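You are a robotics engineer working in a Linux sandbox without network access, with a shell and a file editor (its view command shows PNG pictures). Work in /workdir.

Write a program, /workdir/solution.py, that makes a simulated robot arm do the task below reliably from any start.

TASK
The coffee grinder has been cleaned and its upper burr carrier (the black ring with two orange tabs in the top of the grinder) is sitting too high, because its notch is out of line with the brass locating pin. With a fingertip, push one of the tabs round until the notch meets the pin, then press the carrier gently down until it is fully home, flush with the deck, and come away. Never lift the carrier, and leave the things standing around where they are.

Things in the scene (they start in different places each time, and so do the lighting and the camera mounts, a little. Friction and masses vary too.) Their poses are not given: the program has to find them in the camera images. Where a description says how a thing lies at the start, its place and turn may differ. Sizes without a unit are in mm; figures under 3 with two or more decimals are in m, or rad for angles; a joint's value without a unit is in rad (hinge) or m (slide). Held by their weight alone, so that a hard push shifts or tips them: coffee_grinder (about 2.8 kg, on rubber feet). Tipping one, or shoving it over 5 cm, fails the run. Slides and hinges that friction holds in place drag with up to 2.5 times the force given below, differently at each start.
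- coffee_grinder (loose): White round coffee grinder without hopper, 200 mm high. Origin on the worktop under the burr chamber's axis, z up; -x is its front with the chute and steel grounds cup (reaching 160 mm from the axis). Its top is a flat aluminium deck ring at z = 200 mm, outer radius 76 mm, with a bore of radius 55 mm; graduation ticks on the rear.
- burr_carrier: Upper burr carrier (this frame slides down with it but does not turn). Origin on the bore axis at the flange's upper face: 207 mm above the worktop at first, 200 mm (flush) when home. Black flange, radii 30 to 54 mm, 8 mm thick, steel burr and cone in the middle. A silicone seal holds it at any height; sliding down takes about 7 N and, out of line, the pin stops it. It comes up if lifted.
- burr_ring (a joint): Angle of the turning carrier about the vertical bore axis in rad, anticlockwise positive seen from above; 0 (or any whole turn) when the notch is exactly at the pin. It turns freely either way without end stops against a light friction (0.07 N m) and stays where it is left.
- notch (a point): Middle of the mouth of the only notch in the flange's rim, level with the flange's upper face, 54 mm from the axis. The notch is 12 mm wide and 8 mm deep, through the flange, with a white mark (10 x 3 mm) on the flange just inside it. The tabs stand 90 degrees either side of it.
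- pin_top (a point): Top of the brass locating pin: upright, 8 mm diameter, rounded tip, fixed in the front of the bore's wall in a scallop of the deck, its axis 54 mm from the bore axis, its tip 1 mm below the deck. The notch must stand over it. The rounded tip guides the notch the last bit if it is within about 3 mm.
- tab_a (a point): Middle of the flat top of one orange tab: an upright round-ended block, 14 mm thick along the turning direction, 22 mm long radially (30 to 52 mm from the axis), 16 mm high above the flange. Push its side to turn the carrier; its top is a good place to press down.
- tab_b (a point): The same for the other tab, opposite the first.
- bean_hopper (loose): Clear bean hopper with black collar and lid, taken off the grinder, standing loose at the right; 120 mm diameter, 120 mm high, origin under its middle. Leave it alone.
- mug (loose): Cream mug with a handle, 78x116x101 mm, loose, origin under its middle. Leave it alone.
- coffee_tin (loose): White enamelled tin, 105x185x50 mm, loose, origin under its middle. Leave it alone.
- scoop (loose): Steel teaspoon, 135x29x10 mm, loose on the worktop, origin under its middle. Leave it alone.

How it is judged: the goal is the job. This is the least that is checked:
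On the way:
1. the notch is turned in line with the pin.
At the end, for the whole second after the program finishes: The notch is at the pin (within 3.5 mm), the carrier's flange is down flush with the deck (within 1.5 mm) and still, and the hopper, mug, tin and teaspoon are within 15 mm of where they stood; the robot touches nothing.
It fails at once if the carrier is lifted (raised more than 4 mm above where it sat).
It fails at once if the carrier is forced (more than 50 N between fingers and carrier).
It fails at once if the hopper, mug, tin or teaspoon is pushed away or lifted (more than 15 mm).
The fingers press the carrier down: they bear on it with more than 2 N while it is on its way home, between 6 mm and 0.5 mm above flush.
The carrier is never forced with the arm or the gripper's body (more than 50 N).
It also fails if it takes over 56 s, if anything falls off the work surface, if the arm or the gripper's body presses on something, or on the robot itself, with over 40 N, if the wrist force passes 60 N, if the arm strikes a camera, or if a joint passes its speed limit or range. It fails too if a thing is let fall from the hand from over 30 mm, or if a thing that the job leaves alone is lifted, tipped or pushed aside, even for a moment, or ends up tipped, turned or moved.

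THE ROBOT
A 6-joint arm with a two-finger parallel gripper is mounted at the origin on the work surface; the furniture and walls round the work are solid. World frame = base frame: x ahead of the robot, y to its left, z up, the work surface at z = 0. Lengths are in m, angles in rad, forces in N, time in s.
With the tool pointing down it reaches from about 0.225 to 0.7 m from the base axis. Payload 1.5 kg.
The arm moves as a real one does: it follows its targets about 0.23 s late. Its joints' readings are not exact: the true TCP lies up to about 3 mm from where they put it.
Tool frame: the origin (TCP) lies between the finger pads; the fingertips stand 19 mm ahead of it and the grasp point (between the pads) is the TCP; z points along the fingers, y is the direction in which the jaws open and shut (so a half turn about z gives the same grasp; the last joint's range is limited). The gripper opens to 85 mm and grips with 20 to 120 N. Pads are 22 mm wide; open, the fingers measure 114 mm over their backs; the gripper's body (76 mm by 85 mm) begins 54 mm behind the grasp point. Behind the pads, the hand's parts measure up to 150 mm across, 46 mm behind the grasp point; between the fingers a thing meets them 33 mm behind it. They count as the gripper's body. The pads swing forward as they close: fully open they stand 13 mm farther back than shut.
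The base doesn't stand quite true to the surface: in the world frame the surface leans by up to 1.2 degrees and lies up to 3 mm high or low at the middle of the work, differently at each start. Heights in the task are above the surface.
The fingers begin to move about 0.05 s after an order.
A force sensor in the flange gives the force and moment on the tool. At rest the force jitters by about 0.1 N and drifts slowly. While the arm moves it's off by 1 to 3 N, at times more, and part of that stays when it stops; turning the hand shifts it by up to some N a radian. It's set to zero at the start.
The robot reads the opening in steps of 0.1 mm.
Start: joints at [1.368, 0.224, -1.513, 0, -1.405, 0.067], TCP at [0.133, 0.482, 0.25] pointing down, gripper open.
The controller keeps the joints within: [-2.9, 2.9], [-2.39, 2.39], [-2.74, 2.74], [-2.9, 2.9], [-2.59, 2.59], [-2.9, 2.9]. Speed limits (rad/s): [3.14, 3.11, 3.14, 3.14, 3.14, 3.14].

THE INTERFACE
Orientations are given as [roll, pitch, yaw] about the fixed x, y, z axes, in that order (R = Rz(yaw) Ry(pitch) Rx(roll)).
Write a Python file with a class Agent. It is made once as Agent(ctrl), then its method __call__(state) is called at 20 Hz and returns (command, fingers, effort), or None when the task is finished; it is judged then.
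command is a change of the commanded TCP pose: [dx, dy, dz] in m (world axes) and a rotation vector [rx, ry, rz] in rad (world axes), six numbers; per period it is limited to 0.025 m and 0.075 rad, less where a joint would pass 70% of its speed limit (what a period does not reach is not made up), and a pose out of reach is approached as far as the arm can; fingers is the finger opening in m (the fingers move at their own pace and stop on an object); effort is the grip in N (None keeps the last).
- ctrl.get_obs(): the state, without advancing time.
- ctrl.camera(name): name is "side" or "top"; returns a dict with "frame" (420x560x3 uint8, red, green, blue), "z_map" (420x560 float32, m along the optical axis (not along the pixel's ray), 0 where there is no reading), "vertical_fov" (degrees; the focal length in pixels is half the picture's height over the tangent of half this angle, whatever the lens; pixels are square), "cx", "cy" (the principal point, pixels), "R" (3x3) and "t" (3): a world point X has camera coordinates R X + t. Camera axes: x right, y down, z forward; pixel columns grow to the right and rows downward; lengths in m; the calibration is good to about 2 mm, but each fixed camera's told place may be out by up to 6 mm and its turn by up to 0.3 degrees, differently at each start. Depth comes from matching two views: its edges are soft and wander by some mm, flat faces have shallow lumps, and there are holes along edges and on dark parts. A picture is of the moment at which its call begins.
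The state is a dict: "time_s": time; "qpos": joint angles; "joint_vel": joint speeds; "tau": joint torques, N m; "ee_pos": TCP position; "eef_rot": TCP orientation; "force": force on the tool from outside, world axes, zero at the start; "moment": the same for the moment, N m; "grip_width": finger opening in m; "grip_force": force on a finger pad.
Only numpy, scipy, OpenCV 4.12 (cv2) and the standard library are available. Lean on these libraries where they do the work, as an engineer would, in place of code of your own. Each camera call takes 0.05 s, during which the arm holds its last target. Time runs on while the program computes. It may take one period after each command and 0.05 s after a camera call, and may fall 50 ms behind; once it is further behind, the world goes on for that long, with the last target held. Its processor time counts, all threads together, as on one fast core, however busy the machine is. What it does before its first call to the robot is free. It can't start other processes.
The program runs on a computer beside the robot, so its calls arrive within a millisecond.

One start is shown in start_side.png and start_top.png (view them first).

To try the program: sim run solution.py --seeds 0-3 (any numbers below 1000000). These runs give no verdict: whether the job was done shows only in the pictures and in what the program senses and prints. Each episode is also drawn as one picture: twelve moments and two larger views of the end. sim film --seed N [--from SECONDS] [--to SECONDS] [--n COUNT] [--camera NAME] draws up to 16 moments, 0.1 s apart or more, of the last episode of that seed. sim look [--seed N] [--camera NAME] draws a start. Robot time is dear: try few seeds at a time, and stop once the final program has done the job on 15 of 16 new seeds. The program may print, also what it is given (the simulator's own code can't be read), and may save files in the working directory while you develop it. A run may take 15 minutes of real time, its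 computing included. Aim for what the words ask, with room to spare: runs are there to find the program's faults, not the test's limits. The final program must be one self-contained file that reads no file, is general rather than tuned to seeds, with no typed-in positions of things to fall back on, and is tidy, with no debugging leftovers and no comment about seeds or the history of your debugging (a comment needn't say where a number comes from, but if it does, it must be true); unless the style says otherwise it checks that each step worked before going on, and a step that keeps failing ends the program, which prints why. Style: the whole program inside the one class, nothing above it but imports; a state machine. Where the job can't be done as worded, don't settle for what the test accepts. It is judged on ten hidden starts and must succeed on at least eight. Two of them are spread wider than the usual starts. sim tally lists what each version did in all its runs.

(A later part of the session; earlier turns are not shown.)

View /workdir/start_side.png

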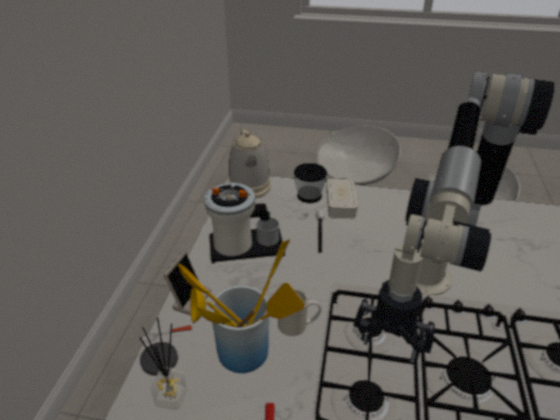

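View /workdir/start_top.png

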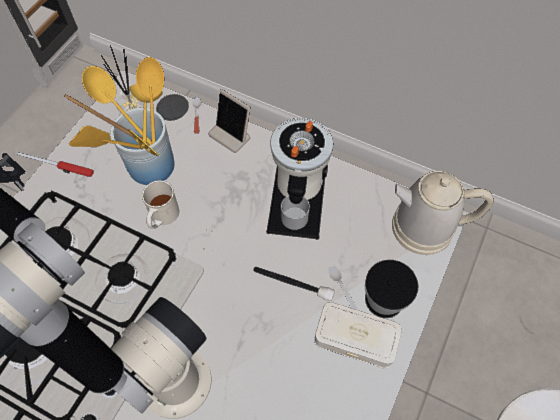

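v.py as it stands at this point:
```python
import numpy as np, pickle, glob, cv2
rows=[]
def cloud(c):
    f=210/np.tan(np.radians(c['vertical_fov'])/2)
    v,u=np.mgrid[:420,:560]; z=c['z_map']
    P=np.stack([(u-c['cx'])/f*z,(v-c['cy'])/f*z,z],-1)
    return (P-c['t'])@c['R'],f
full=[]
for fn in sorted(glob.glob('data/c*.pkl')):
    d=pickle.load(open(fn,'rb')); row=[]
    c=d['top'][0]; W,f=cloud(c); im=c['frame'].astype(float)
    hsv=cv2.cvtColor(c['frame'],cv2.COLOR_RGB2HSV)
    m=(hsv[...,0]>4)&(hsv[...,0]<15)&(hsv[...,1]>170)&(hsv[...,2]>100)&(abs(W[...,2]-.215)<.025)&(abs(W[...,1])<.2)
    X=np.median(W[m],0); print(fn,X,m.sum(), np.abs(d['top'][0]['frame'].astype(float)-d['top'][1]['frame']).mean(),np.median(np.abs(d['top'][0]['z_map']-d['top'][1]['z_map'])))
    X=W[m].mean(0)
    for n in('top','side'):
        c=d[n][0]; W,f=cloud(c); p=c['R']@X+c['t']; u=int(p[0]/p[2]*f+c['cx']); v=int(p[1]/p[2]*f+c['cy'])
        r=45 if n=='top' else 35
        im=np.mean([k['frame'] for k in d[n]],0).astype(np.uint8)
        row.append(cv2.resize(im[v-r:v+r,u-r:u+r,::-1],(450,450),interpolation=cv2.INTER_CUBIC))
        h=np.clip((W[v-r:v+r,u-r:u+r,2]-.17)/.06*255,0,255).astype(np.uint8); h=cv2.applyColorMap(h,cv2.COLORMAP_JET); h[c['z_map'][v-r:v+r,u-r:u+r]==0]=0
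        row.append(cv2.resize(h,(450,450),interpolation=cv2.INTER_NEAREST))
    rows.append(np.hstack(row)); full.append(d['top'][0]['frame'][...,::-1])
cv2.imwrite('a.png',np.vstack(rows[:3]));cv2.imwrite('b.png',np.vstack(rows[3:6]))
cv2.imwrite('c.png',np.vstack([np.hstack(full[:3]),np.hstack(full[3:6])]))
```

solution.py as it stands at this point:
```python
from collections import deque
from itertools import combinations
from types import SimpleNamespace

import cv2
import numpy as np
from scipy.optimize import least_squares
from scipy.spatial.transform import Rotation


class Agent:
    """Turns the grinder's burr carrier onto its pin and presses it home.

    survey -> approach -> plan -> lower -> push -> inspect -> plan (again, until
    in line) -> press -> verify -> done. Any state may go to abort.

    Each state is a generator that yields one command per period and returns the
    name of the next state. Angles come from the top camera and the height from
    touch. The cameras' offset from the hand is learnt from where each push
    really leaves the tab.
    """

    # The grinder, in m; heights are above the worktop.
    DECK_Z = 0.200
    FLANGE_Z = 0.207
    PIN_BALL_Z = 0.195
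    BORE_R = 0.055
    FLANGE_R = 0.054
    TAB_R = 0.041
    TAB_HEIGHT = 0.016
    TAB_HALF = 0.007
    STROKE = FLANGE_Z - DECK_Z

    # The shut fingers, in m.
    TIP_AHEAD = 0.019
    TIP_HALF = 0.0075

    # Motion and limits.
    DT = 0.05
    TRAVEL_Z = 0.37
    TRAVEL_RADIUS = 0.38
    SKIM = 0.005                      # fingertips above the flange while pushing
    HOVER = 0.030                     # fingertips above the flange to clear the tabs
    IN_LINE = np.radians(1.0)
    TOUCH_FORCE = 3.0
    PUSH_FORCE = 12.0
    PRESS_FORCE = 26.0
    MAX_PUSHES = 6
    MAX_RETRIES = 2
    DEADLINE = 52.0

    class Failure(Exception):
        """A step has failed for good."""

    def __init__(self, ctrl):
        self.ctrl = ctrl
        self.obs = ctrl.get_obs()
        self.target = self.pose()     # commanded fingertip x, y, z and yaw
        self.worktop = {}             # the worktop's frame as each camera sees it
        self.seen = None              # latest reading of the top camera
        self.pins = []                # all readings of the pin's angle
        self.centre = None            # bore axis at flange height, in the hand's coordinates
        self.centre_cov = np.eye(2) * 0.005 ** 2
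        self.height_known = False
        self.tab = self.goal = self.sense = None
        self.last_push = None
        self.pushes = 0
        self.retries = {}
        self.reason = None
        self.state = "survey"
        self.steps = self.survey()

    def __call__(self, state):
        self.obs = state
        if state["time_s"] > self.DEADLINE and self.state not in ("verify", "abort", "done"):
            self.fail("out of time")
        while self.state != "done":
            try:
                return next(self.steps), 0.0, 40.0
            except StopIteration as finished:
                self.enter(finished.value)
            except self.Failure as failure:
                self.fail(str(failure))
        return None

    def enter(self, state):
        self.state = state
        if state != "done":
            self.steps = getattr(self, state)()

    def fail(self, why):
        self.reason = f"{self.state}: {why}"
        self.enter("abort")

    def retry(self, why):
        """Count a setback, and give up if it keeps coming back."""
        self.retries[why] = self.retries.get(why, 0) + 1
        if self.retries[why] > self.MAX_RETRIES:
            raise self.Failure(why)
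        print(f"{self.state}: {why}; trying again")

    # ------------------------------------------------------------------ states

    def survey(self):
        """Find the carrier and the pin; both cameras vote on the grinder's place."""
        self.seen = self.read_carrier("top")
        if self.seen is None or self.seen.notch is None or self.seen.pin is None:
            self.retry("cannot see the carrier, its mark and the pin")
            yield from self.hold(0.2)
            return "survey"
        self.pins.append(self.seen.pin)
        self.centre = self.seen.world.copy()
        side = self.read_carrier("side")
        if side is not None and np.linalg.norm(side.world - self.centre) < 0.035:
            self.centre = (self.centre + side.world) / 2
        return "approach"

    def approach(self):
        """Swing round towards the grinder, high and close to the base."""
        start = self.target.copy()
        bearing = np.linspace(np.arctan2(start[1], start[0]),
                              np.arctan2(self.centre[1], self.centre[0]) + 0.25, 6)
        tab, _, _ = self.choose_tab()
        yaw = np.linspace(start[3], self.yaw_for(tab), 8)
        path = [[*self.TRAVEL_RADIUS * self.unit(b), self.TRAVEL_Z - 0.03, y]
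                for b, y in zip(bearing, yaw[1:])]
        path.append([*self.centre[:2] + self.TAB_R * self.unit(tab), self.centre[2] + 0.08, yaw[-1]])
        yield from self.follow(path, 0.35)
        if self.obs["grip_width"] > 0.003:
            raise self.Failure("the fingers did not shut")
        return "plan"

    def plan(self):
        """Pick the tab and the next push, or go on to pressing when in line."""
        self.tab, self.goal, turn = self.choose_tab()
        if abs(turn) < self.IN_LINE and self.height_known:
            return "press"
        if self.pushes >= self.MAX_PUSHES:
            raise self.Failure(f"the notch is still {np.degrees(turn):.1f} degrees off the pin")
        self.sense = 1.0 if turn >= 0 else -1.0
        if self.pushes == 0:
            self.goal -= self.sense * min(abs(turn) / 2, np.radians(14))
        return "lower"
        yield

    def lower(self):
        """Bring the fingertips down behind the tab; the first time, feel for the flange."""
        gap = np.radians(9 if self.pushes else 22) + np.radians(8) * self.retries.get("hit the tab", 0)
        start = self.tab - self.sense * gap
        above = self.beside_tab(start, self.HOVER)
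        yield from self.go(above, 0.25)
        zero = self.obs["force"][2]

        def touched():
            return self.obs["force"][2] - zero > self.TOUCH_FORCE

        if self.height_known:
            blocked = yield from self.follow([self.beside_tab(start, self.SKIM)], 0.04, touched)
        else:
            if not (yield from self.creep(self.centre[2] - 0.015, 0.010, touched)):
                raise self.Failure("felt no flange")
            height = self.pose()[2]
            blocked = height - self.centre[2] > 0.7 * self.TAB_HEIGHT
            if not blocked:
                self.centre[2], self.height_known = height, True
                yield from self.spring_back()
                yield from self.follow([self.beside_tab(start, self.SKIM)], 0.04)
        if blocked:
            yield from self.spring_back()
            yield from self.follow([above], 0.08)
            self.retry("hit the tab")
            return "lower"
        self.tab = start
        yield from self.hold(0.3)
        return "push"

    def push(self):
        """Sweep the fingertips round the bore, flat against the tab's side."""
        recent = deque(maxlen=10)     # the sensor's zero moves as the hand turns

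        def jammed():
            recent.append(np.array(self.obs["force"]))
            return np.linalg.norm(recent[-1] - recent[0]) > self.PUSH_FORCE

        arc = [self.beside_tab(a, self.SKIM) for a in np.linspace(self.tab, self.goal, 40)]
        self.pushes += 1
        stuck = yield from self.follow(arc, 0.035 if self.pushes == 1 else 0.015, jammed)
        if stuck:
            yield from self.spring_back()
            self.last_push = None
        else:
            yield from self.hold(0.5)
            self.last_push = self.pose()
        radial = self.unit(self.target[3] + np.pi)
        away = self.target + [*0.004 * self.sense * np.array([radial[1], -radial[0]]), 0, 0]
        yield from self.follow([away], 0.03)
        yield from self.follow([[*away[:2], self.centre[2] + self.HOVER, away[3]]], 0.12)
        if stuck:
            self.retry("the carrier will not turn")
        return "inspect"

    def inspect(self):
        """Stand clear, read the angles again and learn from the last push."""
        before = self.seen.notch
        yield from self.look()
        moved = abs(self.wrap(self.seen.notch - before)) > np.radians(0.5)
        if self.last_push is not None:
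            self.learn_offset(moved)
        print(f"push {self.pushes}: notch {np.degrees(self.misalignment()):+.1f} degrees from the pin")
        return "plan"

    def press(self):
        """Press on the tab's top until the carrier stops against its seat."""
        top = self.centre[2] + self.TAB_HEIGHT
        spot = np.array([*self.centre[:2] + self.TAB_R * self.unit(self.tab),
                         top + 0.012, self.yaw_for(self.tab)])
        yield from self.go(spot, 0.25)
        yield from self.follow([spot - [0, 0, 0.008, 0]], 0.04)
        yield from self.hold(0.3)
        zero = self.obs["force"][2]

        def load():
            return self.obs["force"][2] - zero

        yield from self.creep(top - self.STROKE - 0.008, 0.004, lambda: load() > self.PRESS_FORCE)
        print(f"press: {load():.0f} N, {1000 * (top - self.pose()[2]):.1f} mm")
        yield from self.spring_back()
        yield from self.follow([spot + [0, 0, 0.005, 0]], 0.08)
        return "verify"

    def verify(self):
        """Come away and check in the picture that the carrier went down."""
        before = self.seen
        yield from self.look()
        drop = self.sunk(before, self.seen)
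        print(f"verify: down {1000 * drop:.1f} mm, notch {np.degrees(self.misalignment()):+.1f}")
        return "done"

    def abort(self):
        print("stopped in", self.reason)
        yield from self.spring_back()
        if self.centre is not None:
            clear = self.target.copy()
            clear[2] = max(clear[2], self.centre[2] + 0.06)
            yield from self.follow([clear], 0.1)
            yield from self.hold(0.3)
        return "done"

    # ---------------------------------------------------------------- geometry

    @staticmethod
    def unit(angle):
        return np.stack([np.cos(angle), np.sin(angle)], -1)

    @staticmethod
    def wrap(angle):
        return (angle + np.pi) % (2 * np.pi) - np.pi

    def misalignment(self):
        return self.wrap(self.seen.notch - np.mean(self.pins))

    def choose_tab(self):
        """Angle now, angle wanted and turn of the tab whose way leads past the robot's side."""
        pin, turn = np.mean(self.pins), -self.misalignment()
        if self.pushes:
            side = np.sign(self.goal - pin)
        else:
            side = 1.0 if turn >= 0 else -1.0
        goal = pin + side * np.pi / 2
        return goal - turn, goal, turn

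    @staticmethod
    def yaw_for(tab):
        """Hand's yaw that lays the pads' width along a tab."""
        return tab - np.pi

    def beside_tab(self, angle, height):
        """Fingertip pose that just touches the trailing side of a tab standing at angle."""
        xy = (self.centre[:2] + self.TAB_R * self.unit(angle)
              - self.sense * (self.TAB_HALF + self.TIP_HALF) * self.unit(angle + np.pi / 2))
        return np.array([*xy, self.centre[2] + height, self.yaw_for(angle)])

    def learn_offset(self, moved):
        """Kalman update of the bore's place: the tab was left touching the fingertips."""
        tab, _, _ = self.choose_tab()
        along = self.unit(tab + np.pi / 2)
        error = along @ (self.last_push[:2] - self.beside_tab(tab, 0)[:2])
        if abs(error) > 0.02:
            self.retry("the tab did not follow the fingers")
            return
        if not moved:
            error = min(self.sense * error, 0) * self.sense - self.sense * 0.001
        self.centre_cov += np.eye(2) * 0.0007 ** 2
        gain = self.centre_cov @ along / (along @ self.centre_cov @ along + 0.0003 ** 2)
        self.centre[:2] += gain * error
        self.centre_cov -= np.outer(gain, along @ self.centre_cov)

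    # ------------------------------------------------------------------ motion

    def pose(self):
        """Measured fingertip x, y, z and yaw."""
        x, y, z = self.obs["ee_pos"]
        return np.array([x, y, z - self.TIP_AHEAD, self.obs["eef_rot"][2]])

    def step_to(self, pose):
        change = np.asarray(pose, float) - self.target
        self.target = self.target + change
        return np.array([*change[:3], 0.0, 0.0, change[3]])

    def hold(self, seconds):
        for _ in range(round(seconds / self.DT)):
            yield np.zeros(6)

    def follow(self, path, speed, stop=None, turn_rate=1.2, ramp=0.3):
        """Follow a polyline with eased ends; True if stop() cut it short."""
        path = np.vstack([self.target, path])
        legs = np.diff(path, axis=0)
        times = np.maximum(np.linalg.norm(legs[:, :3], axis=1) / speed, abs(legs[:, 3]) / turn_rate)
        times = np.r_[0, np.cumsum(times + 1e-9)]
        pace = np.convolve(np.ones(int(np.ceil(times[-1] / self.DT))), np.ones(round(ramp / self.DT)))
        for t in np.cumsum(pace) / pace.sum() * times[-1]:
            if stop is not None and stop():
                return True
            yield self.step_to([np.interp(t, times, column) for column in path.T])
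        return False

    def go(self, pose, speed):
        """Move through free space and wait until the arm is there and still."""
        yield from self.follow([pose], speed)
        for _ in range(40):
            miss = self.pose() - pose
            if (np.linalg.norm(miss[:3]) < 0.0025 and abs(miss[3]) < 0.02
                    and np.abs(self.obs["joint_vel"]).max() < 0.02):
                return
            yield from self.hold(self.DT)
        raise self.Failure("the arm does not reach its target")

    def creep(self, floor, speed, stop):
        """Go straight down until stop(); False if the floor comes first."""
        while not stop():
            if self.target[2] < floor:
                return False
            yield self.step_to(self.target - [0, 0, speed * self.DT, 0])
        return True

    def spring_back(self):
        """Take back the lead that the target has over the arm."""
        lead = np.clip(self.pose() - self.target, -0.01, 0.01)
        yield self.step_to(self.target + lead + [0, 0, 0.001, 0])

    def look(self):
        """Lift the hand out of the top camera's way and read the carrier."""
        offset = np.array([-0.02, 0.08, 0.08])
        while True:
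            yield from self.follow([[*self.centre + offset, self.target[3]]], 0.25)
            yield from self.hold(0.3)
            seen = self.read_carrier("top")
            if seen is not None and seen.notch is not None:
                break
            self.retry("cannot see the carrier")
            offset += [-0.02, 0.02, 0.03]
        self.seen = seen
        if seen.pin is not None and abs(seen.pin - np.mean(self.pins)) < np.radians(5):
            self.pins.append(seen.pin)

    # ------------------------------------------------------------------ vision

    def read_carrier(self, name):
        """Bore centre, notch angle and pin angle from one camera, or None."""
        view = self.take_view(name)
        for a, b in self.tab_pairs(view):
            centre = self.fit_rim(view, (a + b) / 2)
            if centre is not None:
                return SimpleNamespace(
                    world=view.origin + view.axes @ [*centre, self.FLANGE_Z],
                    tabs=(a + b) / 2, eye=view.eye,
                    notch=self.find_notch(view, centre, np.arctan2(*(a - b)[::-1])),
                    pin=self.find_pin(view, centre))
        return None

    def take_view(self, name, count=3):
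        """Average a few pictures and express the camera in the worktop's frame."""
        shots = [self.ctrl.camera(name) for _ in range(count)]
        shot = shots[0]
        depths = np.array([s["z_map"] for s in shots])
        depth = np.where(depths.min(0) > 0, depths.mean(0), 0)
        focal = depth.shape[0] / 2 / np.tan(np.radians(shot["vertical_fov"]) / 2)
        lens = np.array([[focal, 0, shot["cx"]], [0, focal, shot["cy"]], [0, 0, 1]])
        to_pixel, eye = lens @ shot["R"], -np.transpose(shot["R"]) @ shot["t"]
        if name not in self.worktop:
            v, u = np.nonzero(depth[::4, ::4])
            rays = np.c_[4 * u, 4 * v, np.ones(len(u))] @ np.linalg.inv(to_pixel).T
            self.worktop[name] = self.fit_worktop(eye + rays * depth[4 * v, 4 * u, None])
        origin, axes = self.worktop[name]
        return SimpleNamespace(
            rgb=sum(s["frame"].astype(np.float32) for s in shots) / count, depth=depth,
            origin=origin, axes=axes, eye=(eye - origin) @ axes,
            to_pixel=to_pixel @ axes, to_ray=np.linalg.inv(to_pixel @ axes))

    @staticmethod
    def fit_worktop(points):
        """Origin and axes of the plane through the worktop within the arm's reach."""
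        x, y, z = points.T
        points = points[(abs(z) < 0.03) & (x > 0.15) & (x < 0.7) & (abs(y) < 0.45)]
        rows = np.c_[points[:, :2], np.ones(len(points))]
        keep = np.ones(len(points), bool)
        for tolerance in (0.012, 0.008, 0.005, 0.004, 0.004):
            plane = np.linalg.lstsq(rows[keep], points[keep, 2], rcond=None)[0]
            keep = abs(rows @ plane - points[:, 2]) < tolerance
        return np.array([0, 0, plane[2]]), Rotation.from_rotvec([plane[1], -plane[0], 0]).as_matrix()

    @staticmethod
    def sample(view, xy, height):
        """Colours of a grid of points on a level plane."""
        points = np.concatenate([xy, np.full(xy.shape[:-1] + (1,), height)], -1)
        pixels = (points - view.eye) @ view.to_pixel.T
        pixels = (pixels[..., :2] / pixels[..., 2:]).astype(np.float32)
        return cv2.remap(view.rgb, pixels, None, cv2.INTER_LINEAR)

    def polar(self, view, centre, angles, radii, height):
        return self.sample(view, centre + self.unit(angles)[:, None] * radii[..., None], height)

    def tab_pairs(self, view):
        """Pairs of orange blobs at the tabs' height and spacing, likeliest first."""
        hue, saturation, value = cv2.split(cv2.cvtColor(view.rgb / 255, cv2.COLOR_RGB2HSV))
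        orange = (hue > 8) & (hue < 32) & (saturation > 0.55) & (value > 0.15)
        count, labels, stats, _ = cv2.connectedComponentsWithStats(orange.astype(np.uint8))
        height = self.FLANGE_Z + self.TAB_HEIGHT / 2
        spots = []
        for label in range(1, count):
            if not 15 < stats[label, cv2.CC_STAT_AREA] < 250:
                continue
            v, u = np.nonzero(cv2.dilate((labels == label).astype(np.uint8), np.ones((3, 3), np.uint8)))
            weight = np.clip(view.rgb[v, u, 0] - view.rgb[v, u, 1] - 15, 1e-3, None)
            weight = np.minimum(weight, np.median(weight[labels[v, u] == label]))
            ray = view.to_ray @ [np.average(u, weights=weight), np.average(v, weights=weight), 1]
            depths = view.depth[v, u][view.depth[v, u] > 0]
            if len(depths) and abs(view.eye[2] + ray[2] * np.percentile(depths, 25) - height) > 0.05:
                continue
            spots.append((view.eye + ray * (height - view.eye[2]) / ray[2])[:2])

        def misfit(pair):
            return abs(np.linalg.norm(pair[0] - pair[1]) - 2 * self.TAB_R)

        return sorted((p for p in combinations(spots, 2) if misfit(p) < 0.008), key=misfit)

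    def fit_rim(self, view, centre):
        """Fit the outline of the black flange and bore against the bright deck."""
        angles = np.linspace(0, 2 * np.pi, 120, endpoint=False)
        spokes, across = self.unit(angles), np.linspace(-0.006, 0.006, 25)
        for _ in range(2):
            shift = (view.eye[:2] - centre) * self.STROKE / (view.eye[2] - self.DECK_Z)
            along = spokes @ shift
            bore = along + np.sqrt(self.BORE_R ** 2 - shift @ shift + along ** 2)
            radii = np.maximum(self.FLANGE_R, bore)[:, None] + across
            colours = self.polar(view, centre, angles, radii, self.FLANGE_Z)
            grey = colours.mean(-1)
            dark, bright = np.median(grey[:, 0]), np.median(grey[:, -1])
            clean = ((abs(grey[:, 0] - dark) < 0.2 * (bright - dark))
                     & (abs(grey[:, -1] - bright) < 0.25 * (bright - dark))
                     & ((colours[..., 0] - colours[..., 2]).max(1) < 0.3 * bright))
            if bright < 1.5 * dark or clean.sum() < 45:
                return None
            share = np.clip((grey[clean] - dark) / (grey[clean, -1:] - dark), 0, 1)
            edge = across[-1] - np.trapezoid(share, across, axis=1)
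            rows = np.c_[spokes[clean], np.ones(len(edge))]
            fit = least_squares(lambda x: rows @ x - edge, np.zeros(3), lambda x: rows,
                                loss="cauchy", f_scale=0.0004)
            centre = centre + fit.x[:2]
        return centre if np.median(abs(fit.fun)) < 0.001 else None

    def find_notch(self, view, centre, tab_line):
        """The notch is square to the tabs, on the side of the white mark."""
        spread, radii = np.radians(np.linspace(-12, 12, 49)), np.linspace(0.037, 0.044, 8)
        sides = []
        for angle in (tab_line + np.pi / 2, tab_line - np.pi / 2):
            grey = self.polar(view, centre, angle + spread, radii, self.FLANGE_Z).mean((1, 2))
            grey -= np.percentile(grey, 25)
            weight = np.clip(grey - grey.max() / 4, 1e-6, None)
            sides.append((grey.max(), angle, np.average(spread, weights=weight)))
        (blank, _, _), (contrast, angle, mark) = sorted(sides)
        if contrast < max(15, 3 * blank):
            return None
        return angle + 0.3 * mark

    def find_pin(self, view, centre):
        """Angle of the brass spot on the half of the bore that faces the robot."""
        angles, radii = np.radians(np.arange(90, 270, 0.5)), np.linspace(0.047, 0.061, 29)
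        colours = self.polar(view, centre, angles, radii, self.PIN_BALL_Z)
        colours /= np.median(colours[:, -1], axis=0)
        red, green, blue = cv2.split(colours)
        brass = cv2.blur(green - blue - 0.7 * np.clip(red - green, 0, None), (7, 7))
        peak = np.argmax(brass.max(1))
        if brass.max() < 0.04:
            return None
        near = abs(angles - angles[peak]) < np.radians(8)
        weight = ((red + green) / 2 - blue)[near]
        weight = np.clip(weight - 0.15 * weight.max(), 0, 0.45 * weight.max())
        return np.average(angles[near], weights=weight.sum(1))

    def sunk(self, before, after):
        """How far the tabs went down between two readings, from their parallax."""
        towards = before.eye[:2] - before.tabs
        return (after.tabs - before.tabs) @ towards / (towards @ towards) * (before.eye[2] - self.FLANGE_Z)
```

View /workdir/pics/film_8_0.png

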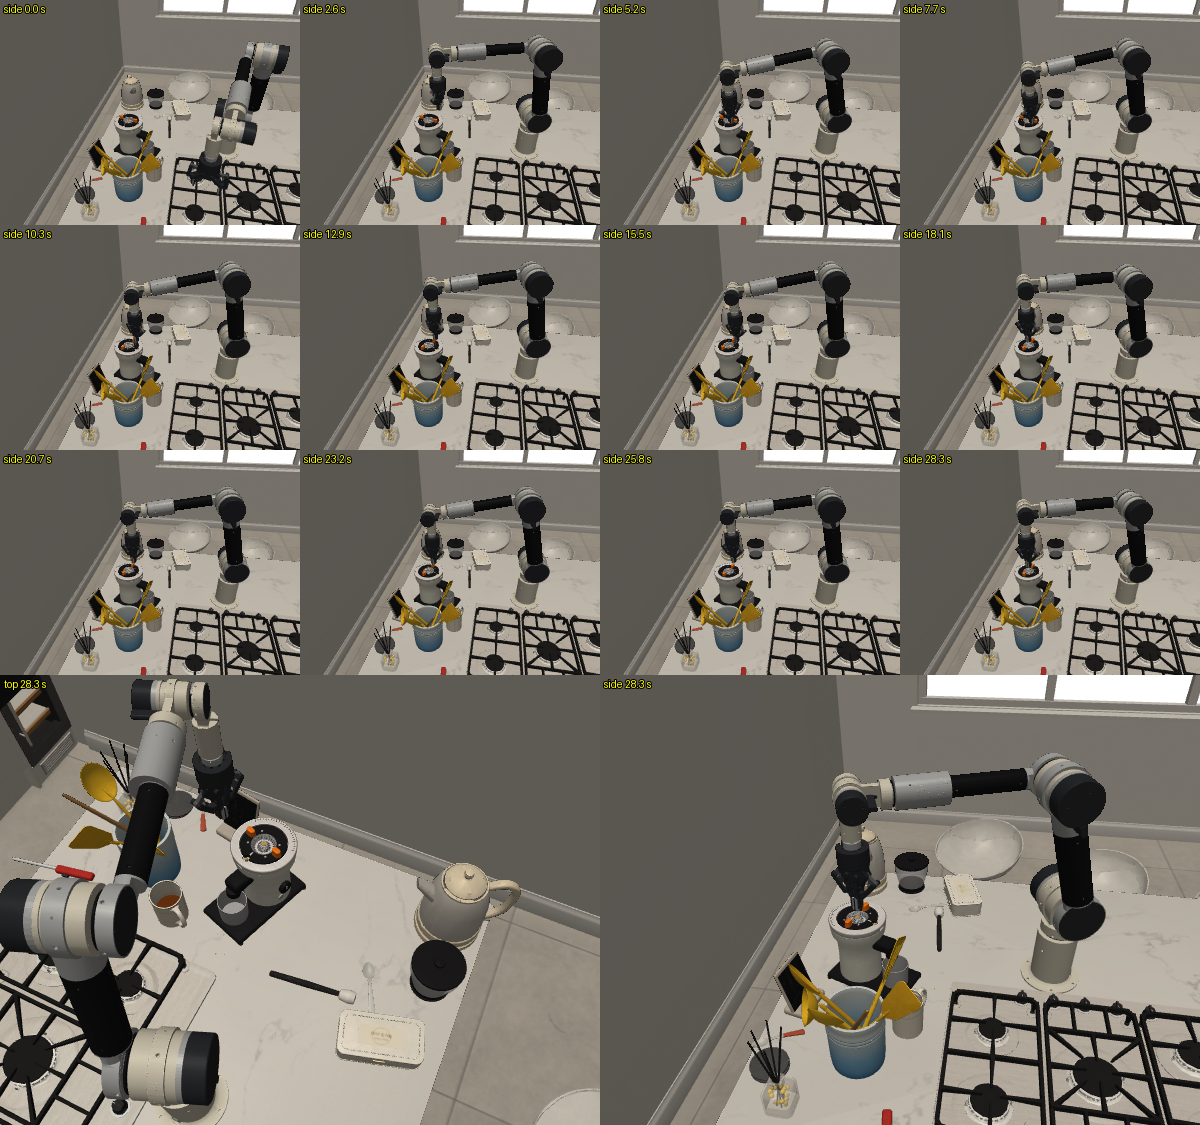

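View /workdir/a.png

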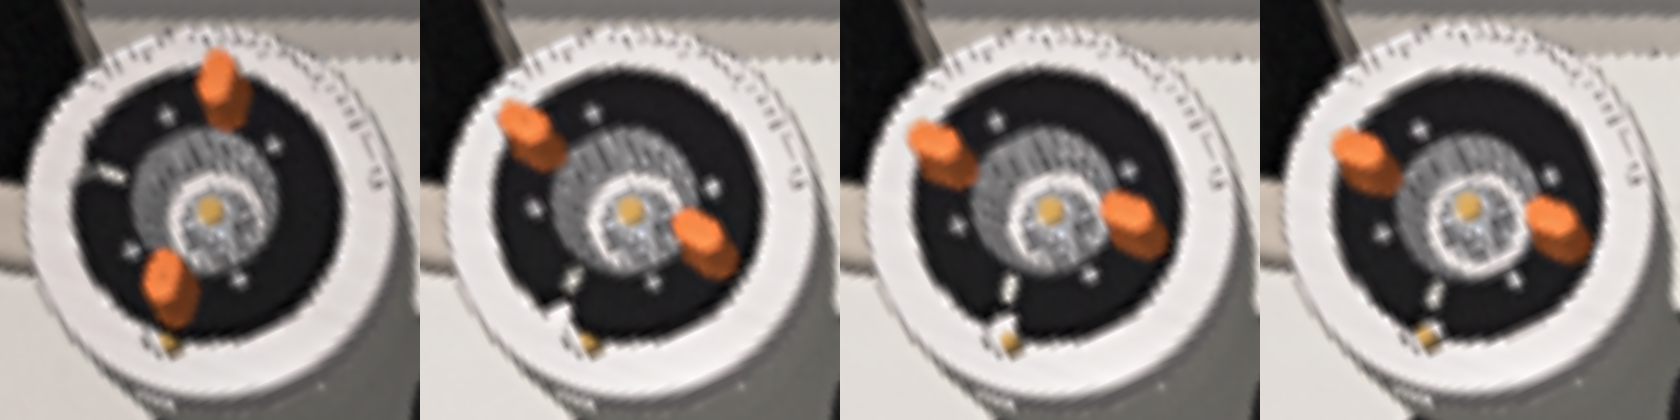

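```bash
cd /workdir; python3 - <<'E'
s=open('solution.py').read()
def rep(a,b):
    global s
    assert s.count(a)==1,a
    s=s.replace(a,b)
def between(a,b,new):
    global s
    i=s.index(a); j=s.index(b,i); s=s[:i]+new+s[j:]
rep('SKIM = 0.005 ','SKIM = 0.006 ')
rep('''    TRAVEL_Z = 0.37
''','''    TRAVEL_Z = 0.34
''')
rep('self.TRAVEL_Z - 0.03','self.TRAVEL_Z')
rep('''    IN_LINE = np.radians(1.0)
    TOUCH_FORCE = 3.0
    PUSH_FORCE = 12.0
    PRESS_FORCE = 26.0
    MAX_PUSHES = 6
''','''    IN_LINE = np.radians(1.0)         # aimed for
    NEAR_LINE = np.radians(1.7)       # accepted after three pushes; the pin still enters freely
    TOUCH_FORCE = 3.0
    JAM_FORCE = 12.0
    SEAT_FORCE = 8.0                  # on top of the seal's drag
    PRESS_LIMIT = 30.0
    MAX_PUSHES = 6
''')
rep('PUSH_FORCE','JAM_FORCE')
rep('''        self.last_push = None
        self.pushes = 0
''','''        self.last_push = None         # farthest pose of the fingertips in the last push
        self.raised = None            # reading taken just before the first press
        self.felt_seat = False
        self.pushes = 0
''')
between('    def plan(self)','    def lower(self)','''    def plan(self):
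        """Pick the tab and the next push, or go on to pressing when in line."""
        yield from self.hold(self.DT)
        self.tab, self.goal, turn = self.choose_tab()
        if self.pushes and abs(turn) < (self.IN_LINE if self.pushes < 3 else self.NEAR_LINE):
            return "press"
        if self.pushes >= self.MAX_PUSHES:
            raise self.Failure(f"the notch is still {np.degrees(turn):.1f} degrees off the pin")
        self.sense = 1.0 if turn >= 0 else -1.0
        if self.pushes == 0:          # stop short while the cameras' offset is unknown
            self.goal -= self.sense * min(abs(turn) / 2, np.radians(12))
        return "lower"

''')
rep('''            height = self.pose()[2]
            blocked = height - self.centre[2] > 0.7 * self.TAB_HEIGHT
            if not blocked:
                self.centre[2], self.height_known = height, True
''','''            rise = self.pose()[2] - self.beside_tab(start, 0)[2]
            blocked = rise > 0.7 * self.TAB_HEIGHT
            if not blocked:
                self.centre[2] += rise
                self.height_known = True
''')
between('        arc = [self','    def inspect(self)','''        arc = [self.beside_tab(a, self.SKIM) for a in np.linspace(self.tab, self.goal, 40)]
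        ahead = np.array([*self.sense * self.unit(self.goal + np.pi / 2), 0, 0])
        self.pushes += 1
        stuck = yield from self.follow(arc, 0.035 if self.pushes == 1 else 0.015, jammed)
        if stuck:
            yield from self.spring_back()
            ahead[:2] = self.sense * self.unit(self.pose()[3] - np.pi / 2)
        else:                         # the arm gives under load: feed on until it has arrived
            yield from self.hold(0.3)
            yield from self.creep(ahead, 0.006, 0.004, lambda: (arc[-1] - self.pose()) @ ahead < 0.0003)

        # Let go of the tab before rising, so that friction cannot lift the carrier.
        farthest = self.pose()
        yield self.step_to(self.target + ahead * ((farthest - self.target) @ ahead - 0.006))
        for _ in range(30):
            farthest = max(farthest, self.pose(), key=lambda pose: pose @ ahead)
            if (farthest - self.pose()) @ ahead > 0.002:
                break
            yield from self.hold(self.DT)
        else:
            raise self.Failure("the fingers do not come off the tab")
        self.last_push = None if stuck else farthest
        yield from self.rise_to(self.centre[2] + self.HOVER + 0.005)
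        if stuck:
            self.retry("the carrier will not turn")
        return "inspect"

''')
rep('''        before = self.seen.notch
        yield from self.look()
''','''        before = self.seen.notch
        yield from self.look(self.FLANGE_Z)
''')
between('    def press(self)','    # ------','''    def press(self):
        """Press on the tab's top until the carrier stops against its seat."""
        self.raised = self.raised or self.seen
        top = self.over_flange(self.TAB_R * self.unit(self.tab), self.TAB_HEIGHT, self.tab)
        yield from self.go(top + [0, 0, 0.014, 0], 0.25)
        yield from self.follow([top + [0, 0, 0.004, 0]], 0.03)
        yield from self.hold(0.2)
        zero = self.obs["force"][2]

        def load():
            return self.obs["force"][2] - zero

        if not (yield from self.creep(self.DOWN, 0.018, 0.005, lambda: load() > self.TOUCH_FORCE)):
            raise self.Failure("felt no tab under the fingers")
        contact = self.pose()[2]
        drag = []

        def stopped():
            if contact - self.pose()[2] < 0.7 * self.STROKE:
                drag.append(load())
            return load() > min(max(drag, default=0) + self.SEAT_FORCE, self.PRESS_LIMIT)

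        self.felt_seat = yield from self.creep(self.DOWN, 0.020, 0.005, stopped)
        print(f"press: {1000 * (contact - self.pose()[2]):.1f} mm, ending at {load():.0f} N")
        yield from self.spring_back()
        yield from self.rise_to(top[2] + 0.02)
        return "verify"

    def verify(self):
        """Come away and check in the picture that the carrier is down and on the pin."""
        yield from self.look(self.DECK_Z)
        drop, off = self.sunk(self.raised, self.seen), np.degrees(self.misalignment())
        print(f"verify: down {1000 * drop:.1f} mm, notch {off:+.1f} degrees from the pin")
        if self.felt_seat and drop > self.STROKE - 0.0012 and abs(off) < 3.5:
            return "done"
        self.retry("the carrier is not home")
        if drop > self.STROKE / 2:    # the pin is in the notch already
            return "press"
        yield from self.look(self.FLANGE_Z)
        return "plan"

    def abort(self):
        """Say why, take the load off and leave the hand clear of the grinder."""
        print("stopped in", self.reason)
        if self.centre is not None:
            yield from self.spring_back()
            yield from self.hold(0.4)
            yield from self.rise_to(max(self.target[2], self.centre[2] + 0.06))
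            yield from self.hold(0.3)
        return "done"

''')
s=s.replace('np.mean(self.pins)','np.median(self.pins)')
between('    def beside_tab(','    def learn_offset','''    def over_flange(self, offset, height, angle):
        """Fingertip pose at an offset from the bore axis, allowing for the worktop's lean."""
        normal = self.worktop["top"][1][:, 2]
        z = self.centre[2] + height - normal[:2] @ offset
        return np.array([*self.centre[:2] + offset, z, self.yaw_for(angle)])

    def beside_tab(self, angle, height):
        """Fingertip pose that just touches the trailing side of a tab standing at angle."""
        behind = self.sense * (self.TAB_HALF + self.TIP_HALF) * self.unit(angle + np.pi / 2)
        return self.over_flange(self.TAB_R * self.unit(angle) - behind, height, angle)

''')
rep('''        if not moved:
            error = min(self.sense * error, 0) * self.sense - self.sense * 0.001
        self.centre_cov += np.eye(2) * 0.0007 ** 2
''','''        if not moved:                 # no contact: the tab lies somewhat farther on
            error = self.sense * (max(self.sense * error, 0) + 0.001)
        self.centre_cov += np.eye(2) * 0.001 ** 2
''')
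between('    def creep(','    def spring_back','''    def creep(self, direction, reach, speed, stop):
        """Feed slowly in a straight line until stop(); False if reach runs out first."""
        for _ in range(round(reach / (speed * self.DT))):
            if stop():
                return True
            yield self.step_to(self.target + speed * self.DT * np.asarray(direction))
        return stop()

    def rise_to(self, height):
        yield from self.follow([[*self.target[:2], height, self.target[3]]], 0.1)

''')
rep('self.creep(self.centre[2] - 0.015, 0.010, touched)','self.creep(self.DOWN, self.HOVER + 0.015, 0.010, touched)')
rep('    DT = 0.05\n','    DT = 0.05\n    DOWN = (0.0, 0.0, -1.0, 0.0)\n')
rep('def look(self):','def look(self, flange_z):')
rep('''seen = self.read_carrier("top")
            if seen''','''seen = self.read_carrier("top", flange_z)
            if seen''')
rep('self.read_carrier("top")','self.read_carrier("top", self.FLANGE_Z)')
rep('self.read_carrier("side")','self.read_carrier("side", self.FLANGE_Z)')
rep('if seen.pin is not None and abs(seen.pin - np.median(self.pins)) < np.radians(5):','if seen.pin is not None:')
rep('''    def read_carrier(self, name):''','''    def read_carrier(self, name, flange_z):''')
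rep('''        view = self.take_view(name)
''','''        view = self.take_view(name)
        view.flange_z = flange_z
''')
rep('[*centre, self.FLANGE_Z]','[*centre, flange_z]')
rep('tabs=(a + b) / 2, eye=view.eye,','tabs=np.array([*(a + b) / 2, flange_z + self.TAB_HEIGHT / 2]), eye=view.eye,')
rep('height = self.FLANGE_Z + self.TAB_HEIGHT / 2','height = view.flange_z + self.TAB_HEIGHT / 2')
rep('* self.STROKE / (view.eye[2]','* (view.flange_z - self.DECK_Z) / (view.eye[2]')
rep('angles, radii, self.FLANGE_Z)','angles, radii, view.flange_z)')
rep('spread, radii, self.FLANGE_Z)','spread, radii, view.flange_z)')
s=s[:s.index('    def sunk(')]+'''    @staticmethod
    def sunk(before, after):
        """How far the tabs went down: where the later line of sight meets their old upright."""
        ray = after.tabs - after.eye
        reach = (before.tabs - after.eye)[:2] @ ray[:2] / (ray[:2] @ ray[:2])
        return before.tabs[2] - (after.eye[2] + reach * ray[2])
'''
open('solution.py','w').write(s)
w=open('wrap.txt').read()
w=w.replace("    def __call__","""    def learn_offset(s,m):
        tab=s.choose_tab()[0]; p=s.beside_tab(tab,0); d=s.last_push-p
        print('     sense %d innov %.1f radial %.1f z %.1f yaw %.1f'%(s.sense,1e3*d[:2]@s.unit(tab+np.pi/2),1e3*d[:2]@s.unit(tab),1e3*d[2],np.degrees(d[3])),m)
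        super().learn_offset(m)
    def __call__""").replace("        print('  t=","        if st in('approach','press','done','abort'): print('  t=")
open('wrap.txt','w').write(w)
E
cat > pb.py <<'E'
import pickle,glob,numpy as np,cv2
from solution import Agent
for fn in sorted(glob.glob('data/c*.pkl')):
    d=pickle.load(open(fn,'rb'))
    class C:
        i=0
        def get_obs(s): return d['st']
        def camera(s,n): s.i+=1; return d[n][s.i%4]
    a=Agent(C()); r=a.read_carrier('top',.207); v=a.take_view('top'); c=((r.world-v.origin)@v.axes)[:2]
    best=[]
    for t in r.pin+np.radians(np.arange(-5,5,.1)):
        u=a.unit(t); w=a.unit(t+np.pi/2); al=np.linspace(.075,.15,60); ac=np.linspace(-.09,.09,361)
        g=a.sample(v,c+al[:,None,None]*u+ac[None,:,None]*w,.008).mean((0,2))
        al=np.linspace(.14,.2,121); ac=np.linspace(-.045,.045,60)
        g2=a.sample(v,c+al[:,None,None]*u+ac[None,:,None]*w,.008).mean((1,2))
        best.append(((np.diff(g)**2).sum()+(np.diff(g2)**2).sum(),t))
    print(np.degrees([r.pin,max(best)[1]]).round(1))
E
python3 pb.py; cat solution.py wrap.txt > dev.py; sim run dev.py --seeds 1-4
```

```text
[163.3 164. ]
[181.8 181.7]
[159.5 160.9]
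[178.6 179. ]
[168.7 169.2]
[179.8 180. ]
seed 1: ran (33.7 s)
  peaks (forces smoothed over 0.04 s; joint_speed as a share of its limit): {'wrist_N': 18.33, 'joint_speed': 0.3}
  printed:
      t=0.1 approach [597.5  12.4 205. ] [181.8]
         sense -1 innov -5.6 radial -0.9 z 9.6 yaw -8.1 True
    push 1: notch +19.9 degrees from the pin
         sense -1 innov -1.9 radial 0.8 z 6.0 yaw -2.8 True
    push 2: notch +2.8 degrees from the pin
         sense -1 innov 0.0 radial -0.4 z 5.9 yaw -0.2 True
    push 3: notch +0.1 degrees from the pin
      t=24.9 press [604.9  10.5 208.8] [181.8 181.7 181.9 181.9]
    press: 8.1 mm, ending at 16 N
    verify: down 7.0 mm, notch -0.8 degrees from the pin
      t=32.2 done [604.9  10.5 208.8] [181.8 181.7 181.9 181.9 181.4]
    tag 22593
seed 2: ran (54.7 s)
  peaks (forces smoothed over 0.04 s; joint_speed as a share of its limit): {'wrist_N': 34.89, 'joint_speed': 0.3}
  printed:
      t=0.1 approach [499.3  70.1 209.1] [163.2]
    push: the carrier will not turn; trying again
    push 1: notch -53.8 degrees from the pin
    push: the carrier will not turn; trying again
    push 2: notch -48.1 degrees from the pin
         sense 1 innov -6.1 radial -0.9 z 3.7 yaw -8.8 True
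    push 3: notch +8.8 degrees from the pin
         sense -1 innov -2.0 radial 0.5 z 4.7 yaw -2.8 True
    push 4: notch +2.7 degrees from the pin
         sense -1 innov 1.1 radial -0.1 z 5.1 yaw 1.5 True
    push 5: notch -1.6 degrees from the pin
      t=41.9 press [492.8  73.3 207.7] [163.2 162.3 162.3 162.3 160.8 160.6]
    press: 3.2 mm, ending at 31 N
    verify: down 1.4 mm, notch +1.1 degrees from the pin
    verify: the carrier is not home; trying again
      t=52.0 abort [492.8  73.3 207.7] [163.2 162.3 162.3 162.3 160.8 160.6 161.5 160. ]
    stopped in lower: out of time
      t=53.4 done [492.8  73.3 207.7] [163.2 162.3 162.3 162.3 160.8 160.6 161.5 160. ]
    tag 22572
seed 3: ran (54.6 s)
  peaks (forces smoothed over 0.04 s; joint_speed as a share of its limit): {'wrist_N': 32.59, 'joint_speed': 0.3}
  printed:
      t=0.1 approach [618.8  27.6 212.8] [178.6]
         sense 1 innov 6.1 radial -0.9 z 9.2 yaw 8.9 True
    push 1: notch -20.7 degrees from the pin
         sense 1 innov -7.6 radial -3.6 z 6.0 yaw -11.1 True
    push 2: notch +11.1 degrees from the pin
         sense -1 innov 1.3 radial -1.6 z 3.5 yaw 1.9 True
    push 3: notch -1.6 degrees from the pin
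      t=27.4 press [619.9  12.9 208. ] [178.6 178.4 178.3 177.7]
    press: 4.9 mm, ending at 30 N
    verify: down 1.5 mm, notch +0.9 degrees from the pin
    verify: the carrier is not home; trying again
         sense -1 innov 0.3 radial -0.3 z 6.3 yaw 0.3 True
    push 4: notch -0.1 degrees from the pin
      t=42.0 press [620.2  12.9 208. ] [178.6 178.4 178.3 177.7 178.1 177.2 177.5]
    press: 3.3 mm, ending at 31 N
    verify: down 1.6 mm, notch +2.3 degrees from the pin
    verify: the carrier is not home; trying again
      t=52.0 abort [620.2  12.9 208. ] [178.6 178.4 178.3 177.7 178.1 177.2 177.5 178.  177.1]
    stopped in lower: out of time
      t=53.3 done [620.2  12.9 208. ] [178.6 178.4 178.3 177.7 178.1 177.2 177.5 178.  177.1]
    tag 23765
seed 4: ran (52.0 s)
  peaks (forces smoothed over 0.04 s; joint_speed as a share of its limit): {'wrist_N': 31.8, 'joint_speed': 0.29}
  printed:
      t=0.1 approach [625.9 -35.4 202. ] [179.8]
         sense 1 innov -1.8 radial -2.2 z 7.7 yaw -2.5 True
    push 1: notch -9.5 degrees from the pin
         sense 1 innov -0.9 radial -0.5 z 6.2 yaw -1.4 True
    push 2: notch +1.3 degrees from the pin
         sense -1 innov 1.7 radial -1.1 z 3.3 yaw 3.0 True
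    push 3: notch -2.7 degrees from the pin
         sense 1 innov 2.0 radial 0.3 z 6.2 yaw 2.6 False
    push 4: notch -2.6 degrees from the pin
         sense 1 innov 0.2 radial 0.1 z 6.1 yaw 0.3 True
    push 5: notch +0.3 degrees from the pin
      t=35.5 press [627.8 -38.7 207. ] [179.8 179.8 179.6 178.2 178.2 178. ]
    press: 2.6 mm, ending at 31 N
    verify: down -0.2 mm, notch +2.6 degrees from the pin
    verify: the carrier is not home; trying again
         sense -1 innov -2.2 radial 0.3 z 6.4 yaw -3.2 False
    push 6: notch +3.6 degrees from the pin
      t=49.6 abort [624.9 -40.9 207. ] [179.8 179.8 179.6 178.2 178.2 178.  178.7 177.8 177.8]
    stopped in plan: the notch is still -3.6 degrees off the pin
      t=50.7 done [624.9 -40.9 207. ] [179.8 179.8 179.6 178.2 178.2 178.  178.7 177.8 177.8]
    tag 23180
seed 1 drawn, picture: /workdir/pics/film_12_1.png
seed 2 drawn, picture: /workdir/pics/film_12_2.png
seed 3 drawn, picture: /workdir/pics/film_12_3.png
seed 4 drawn, picture: /workdir/pics/film_12_4.png
4 run
```

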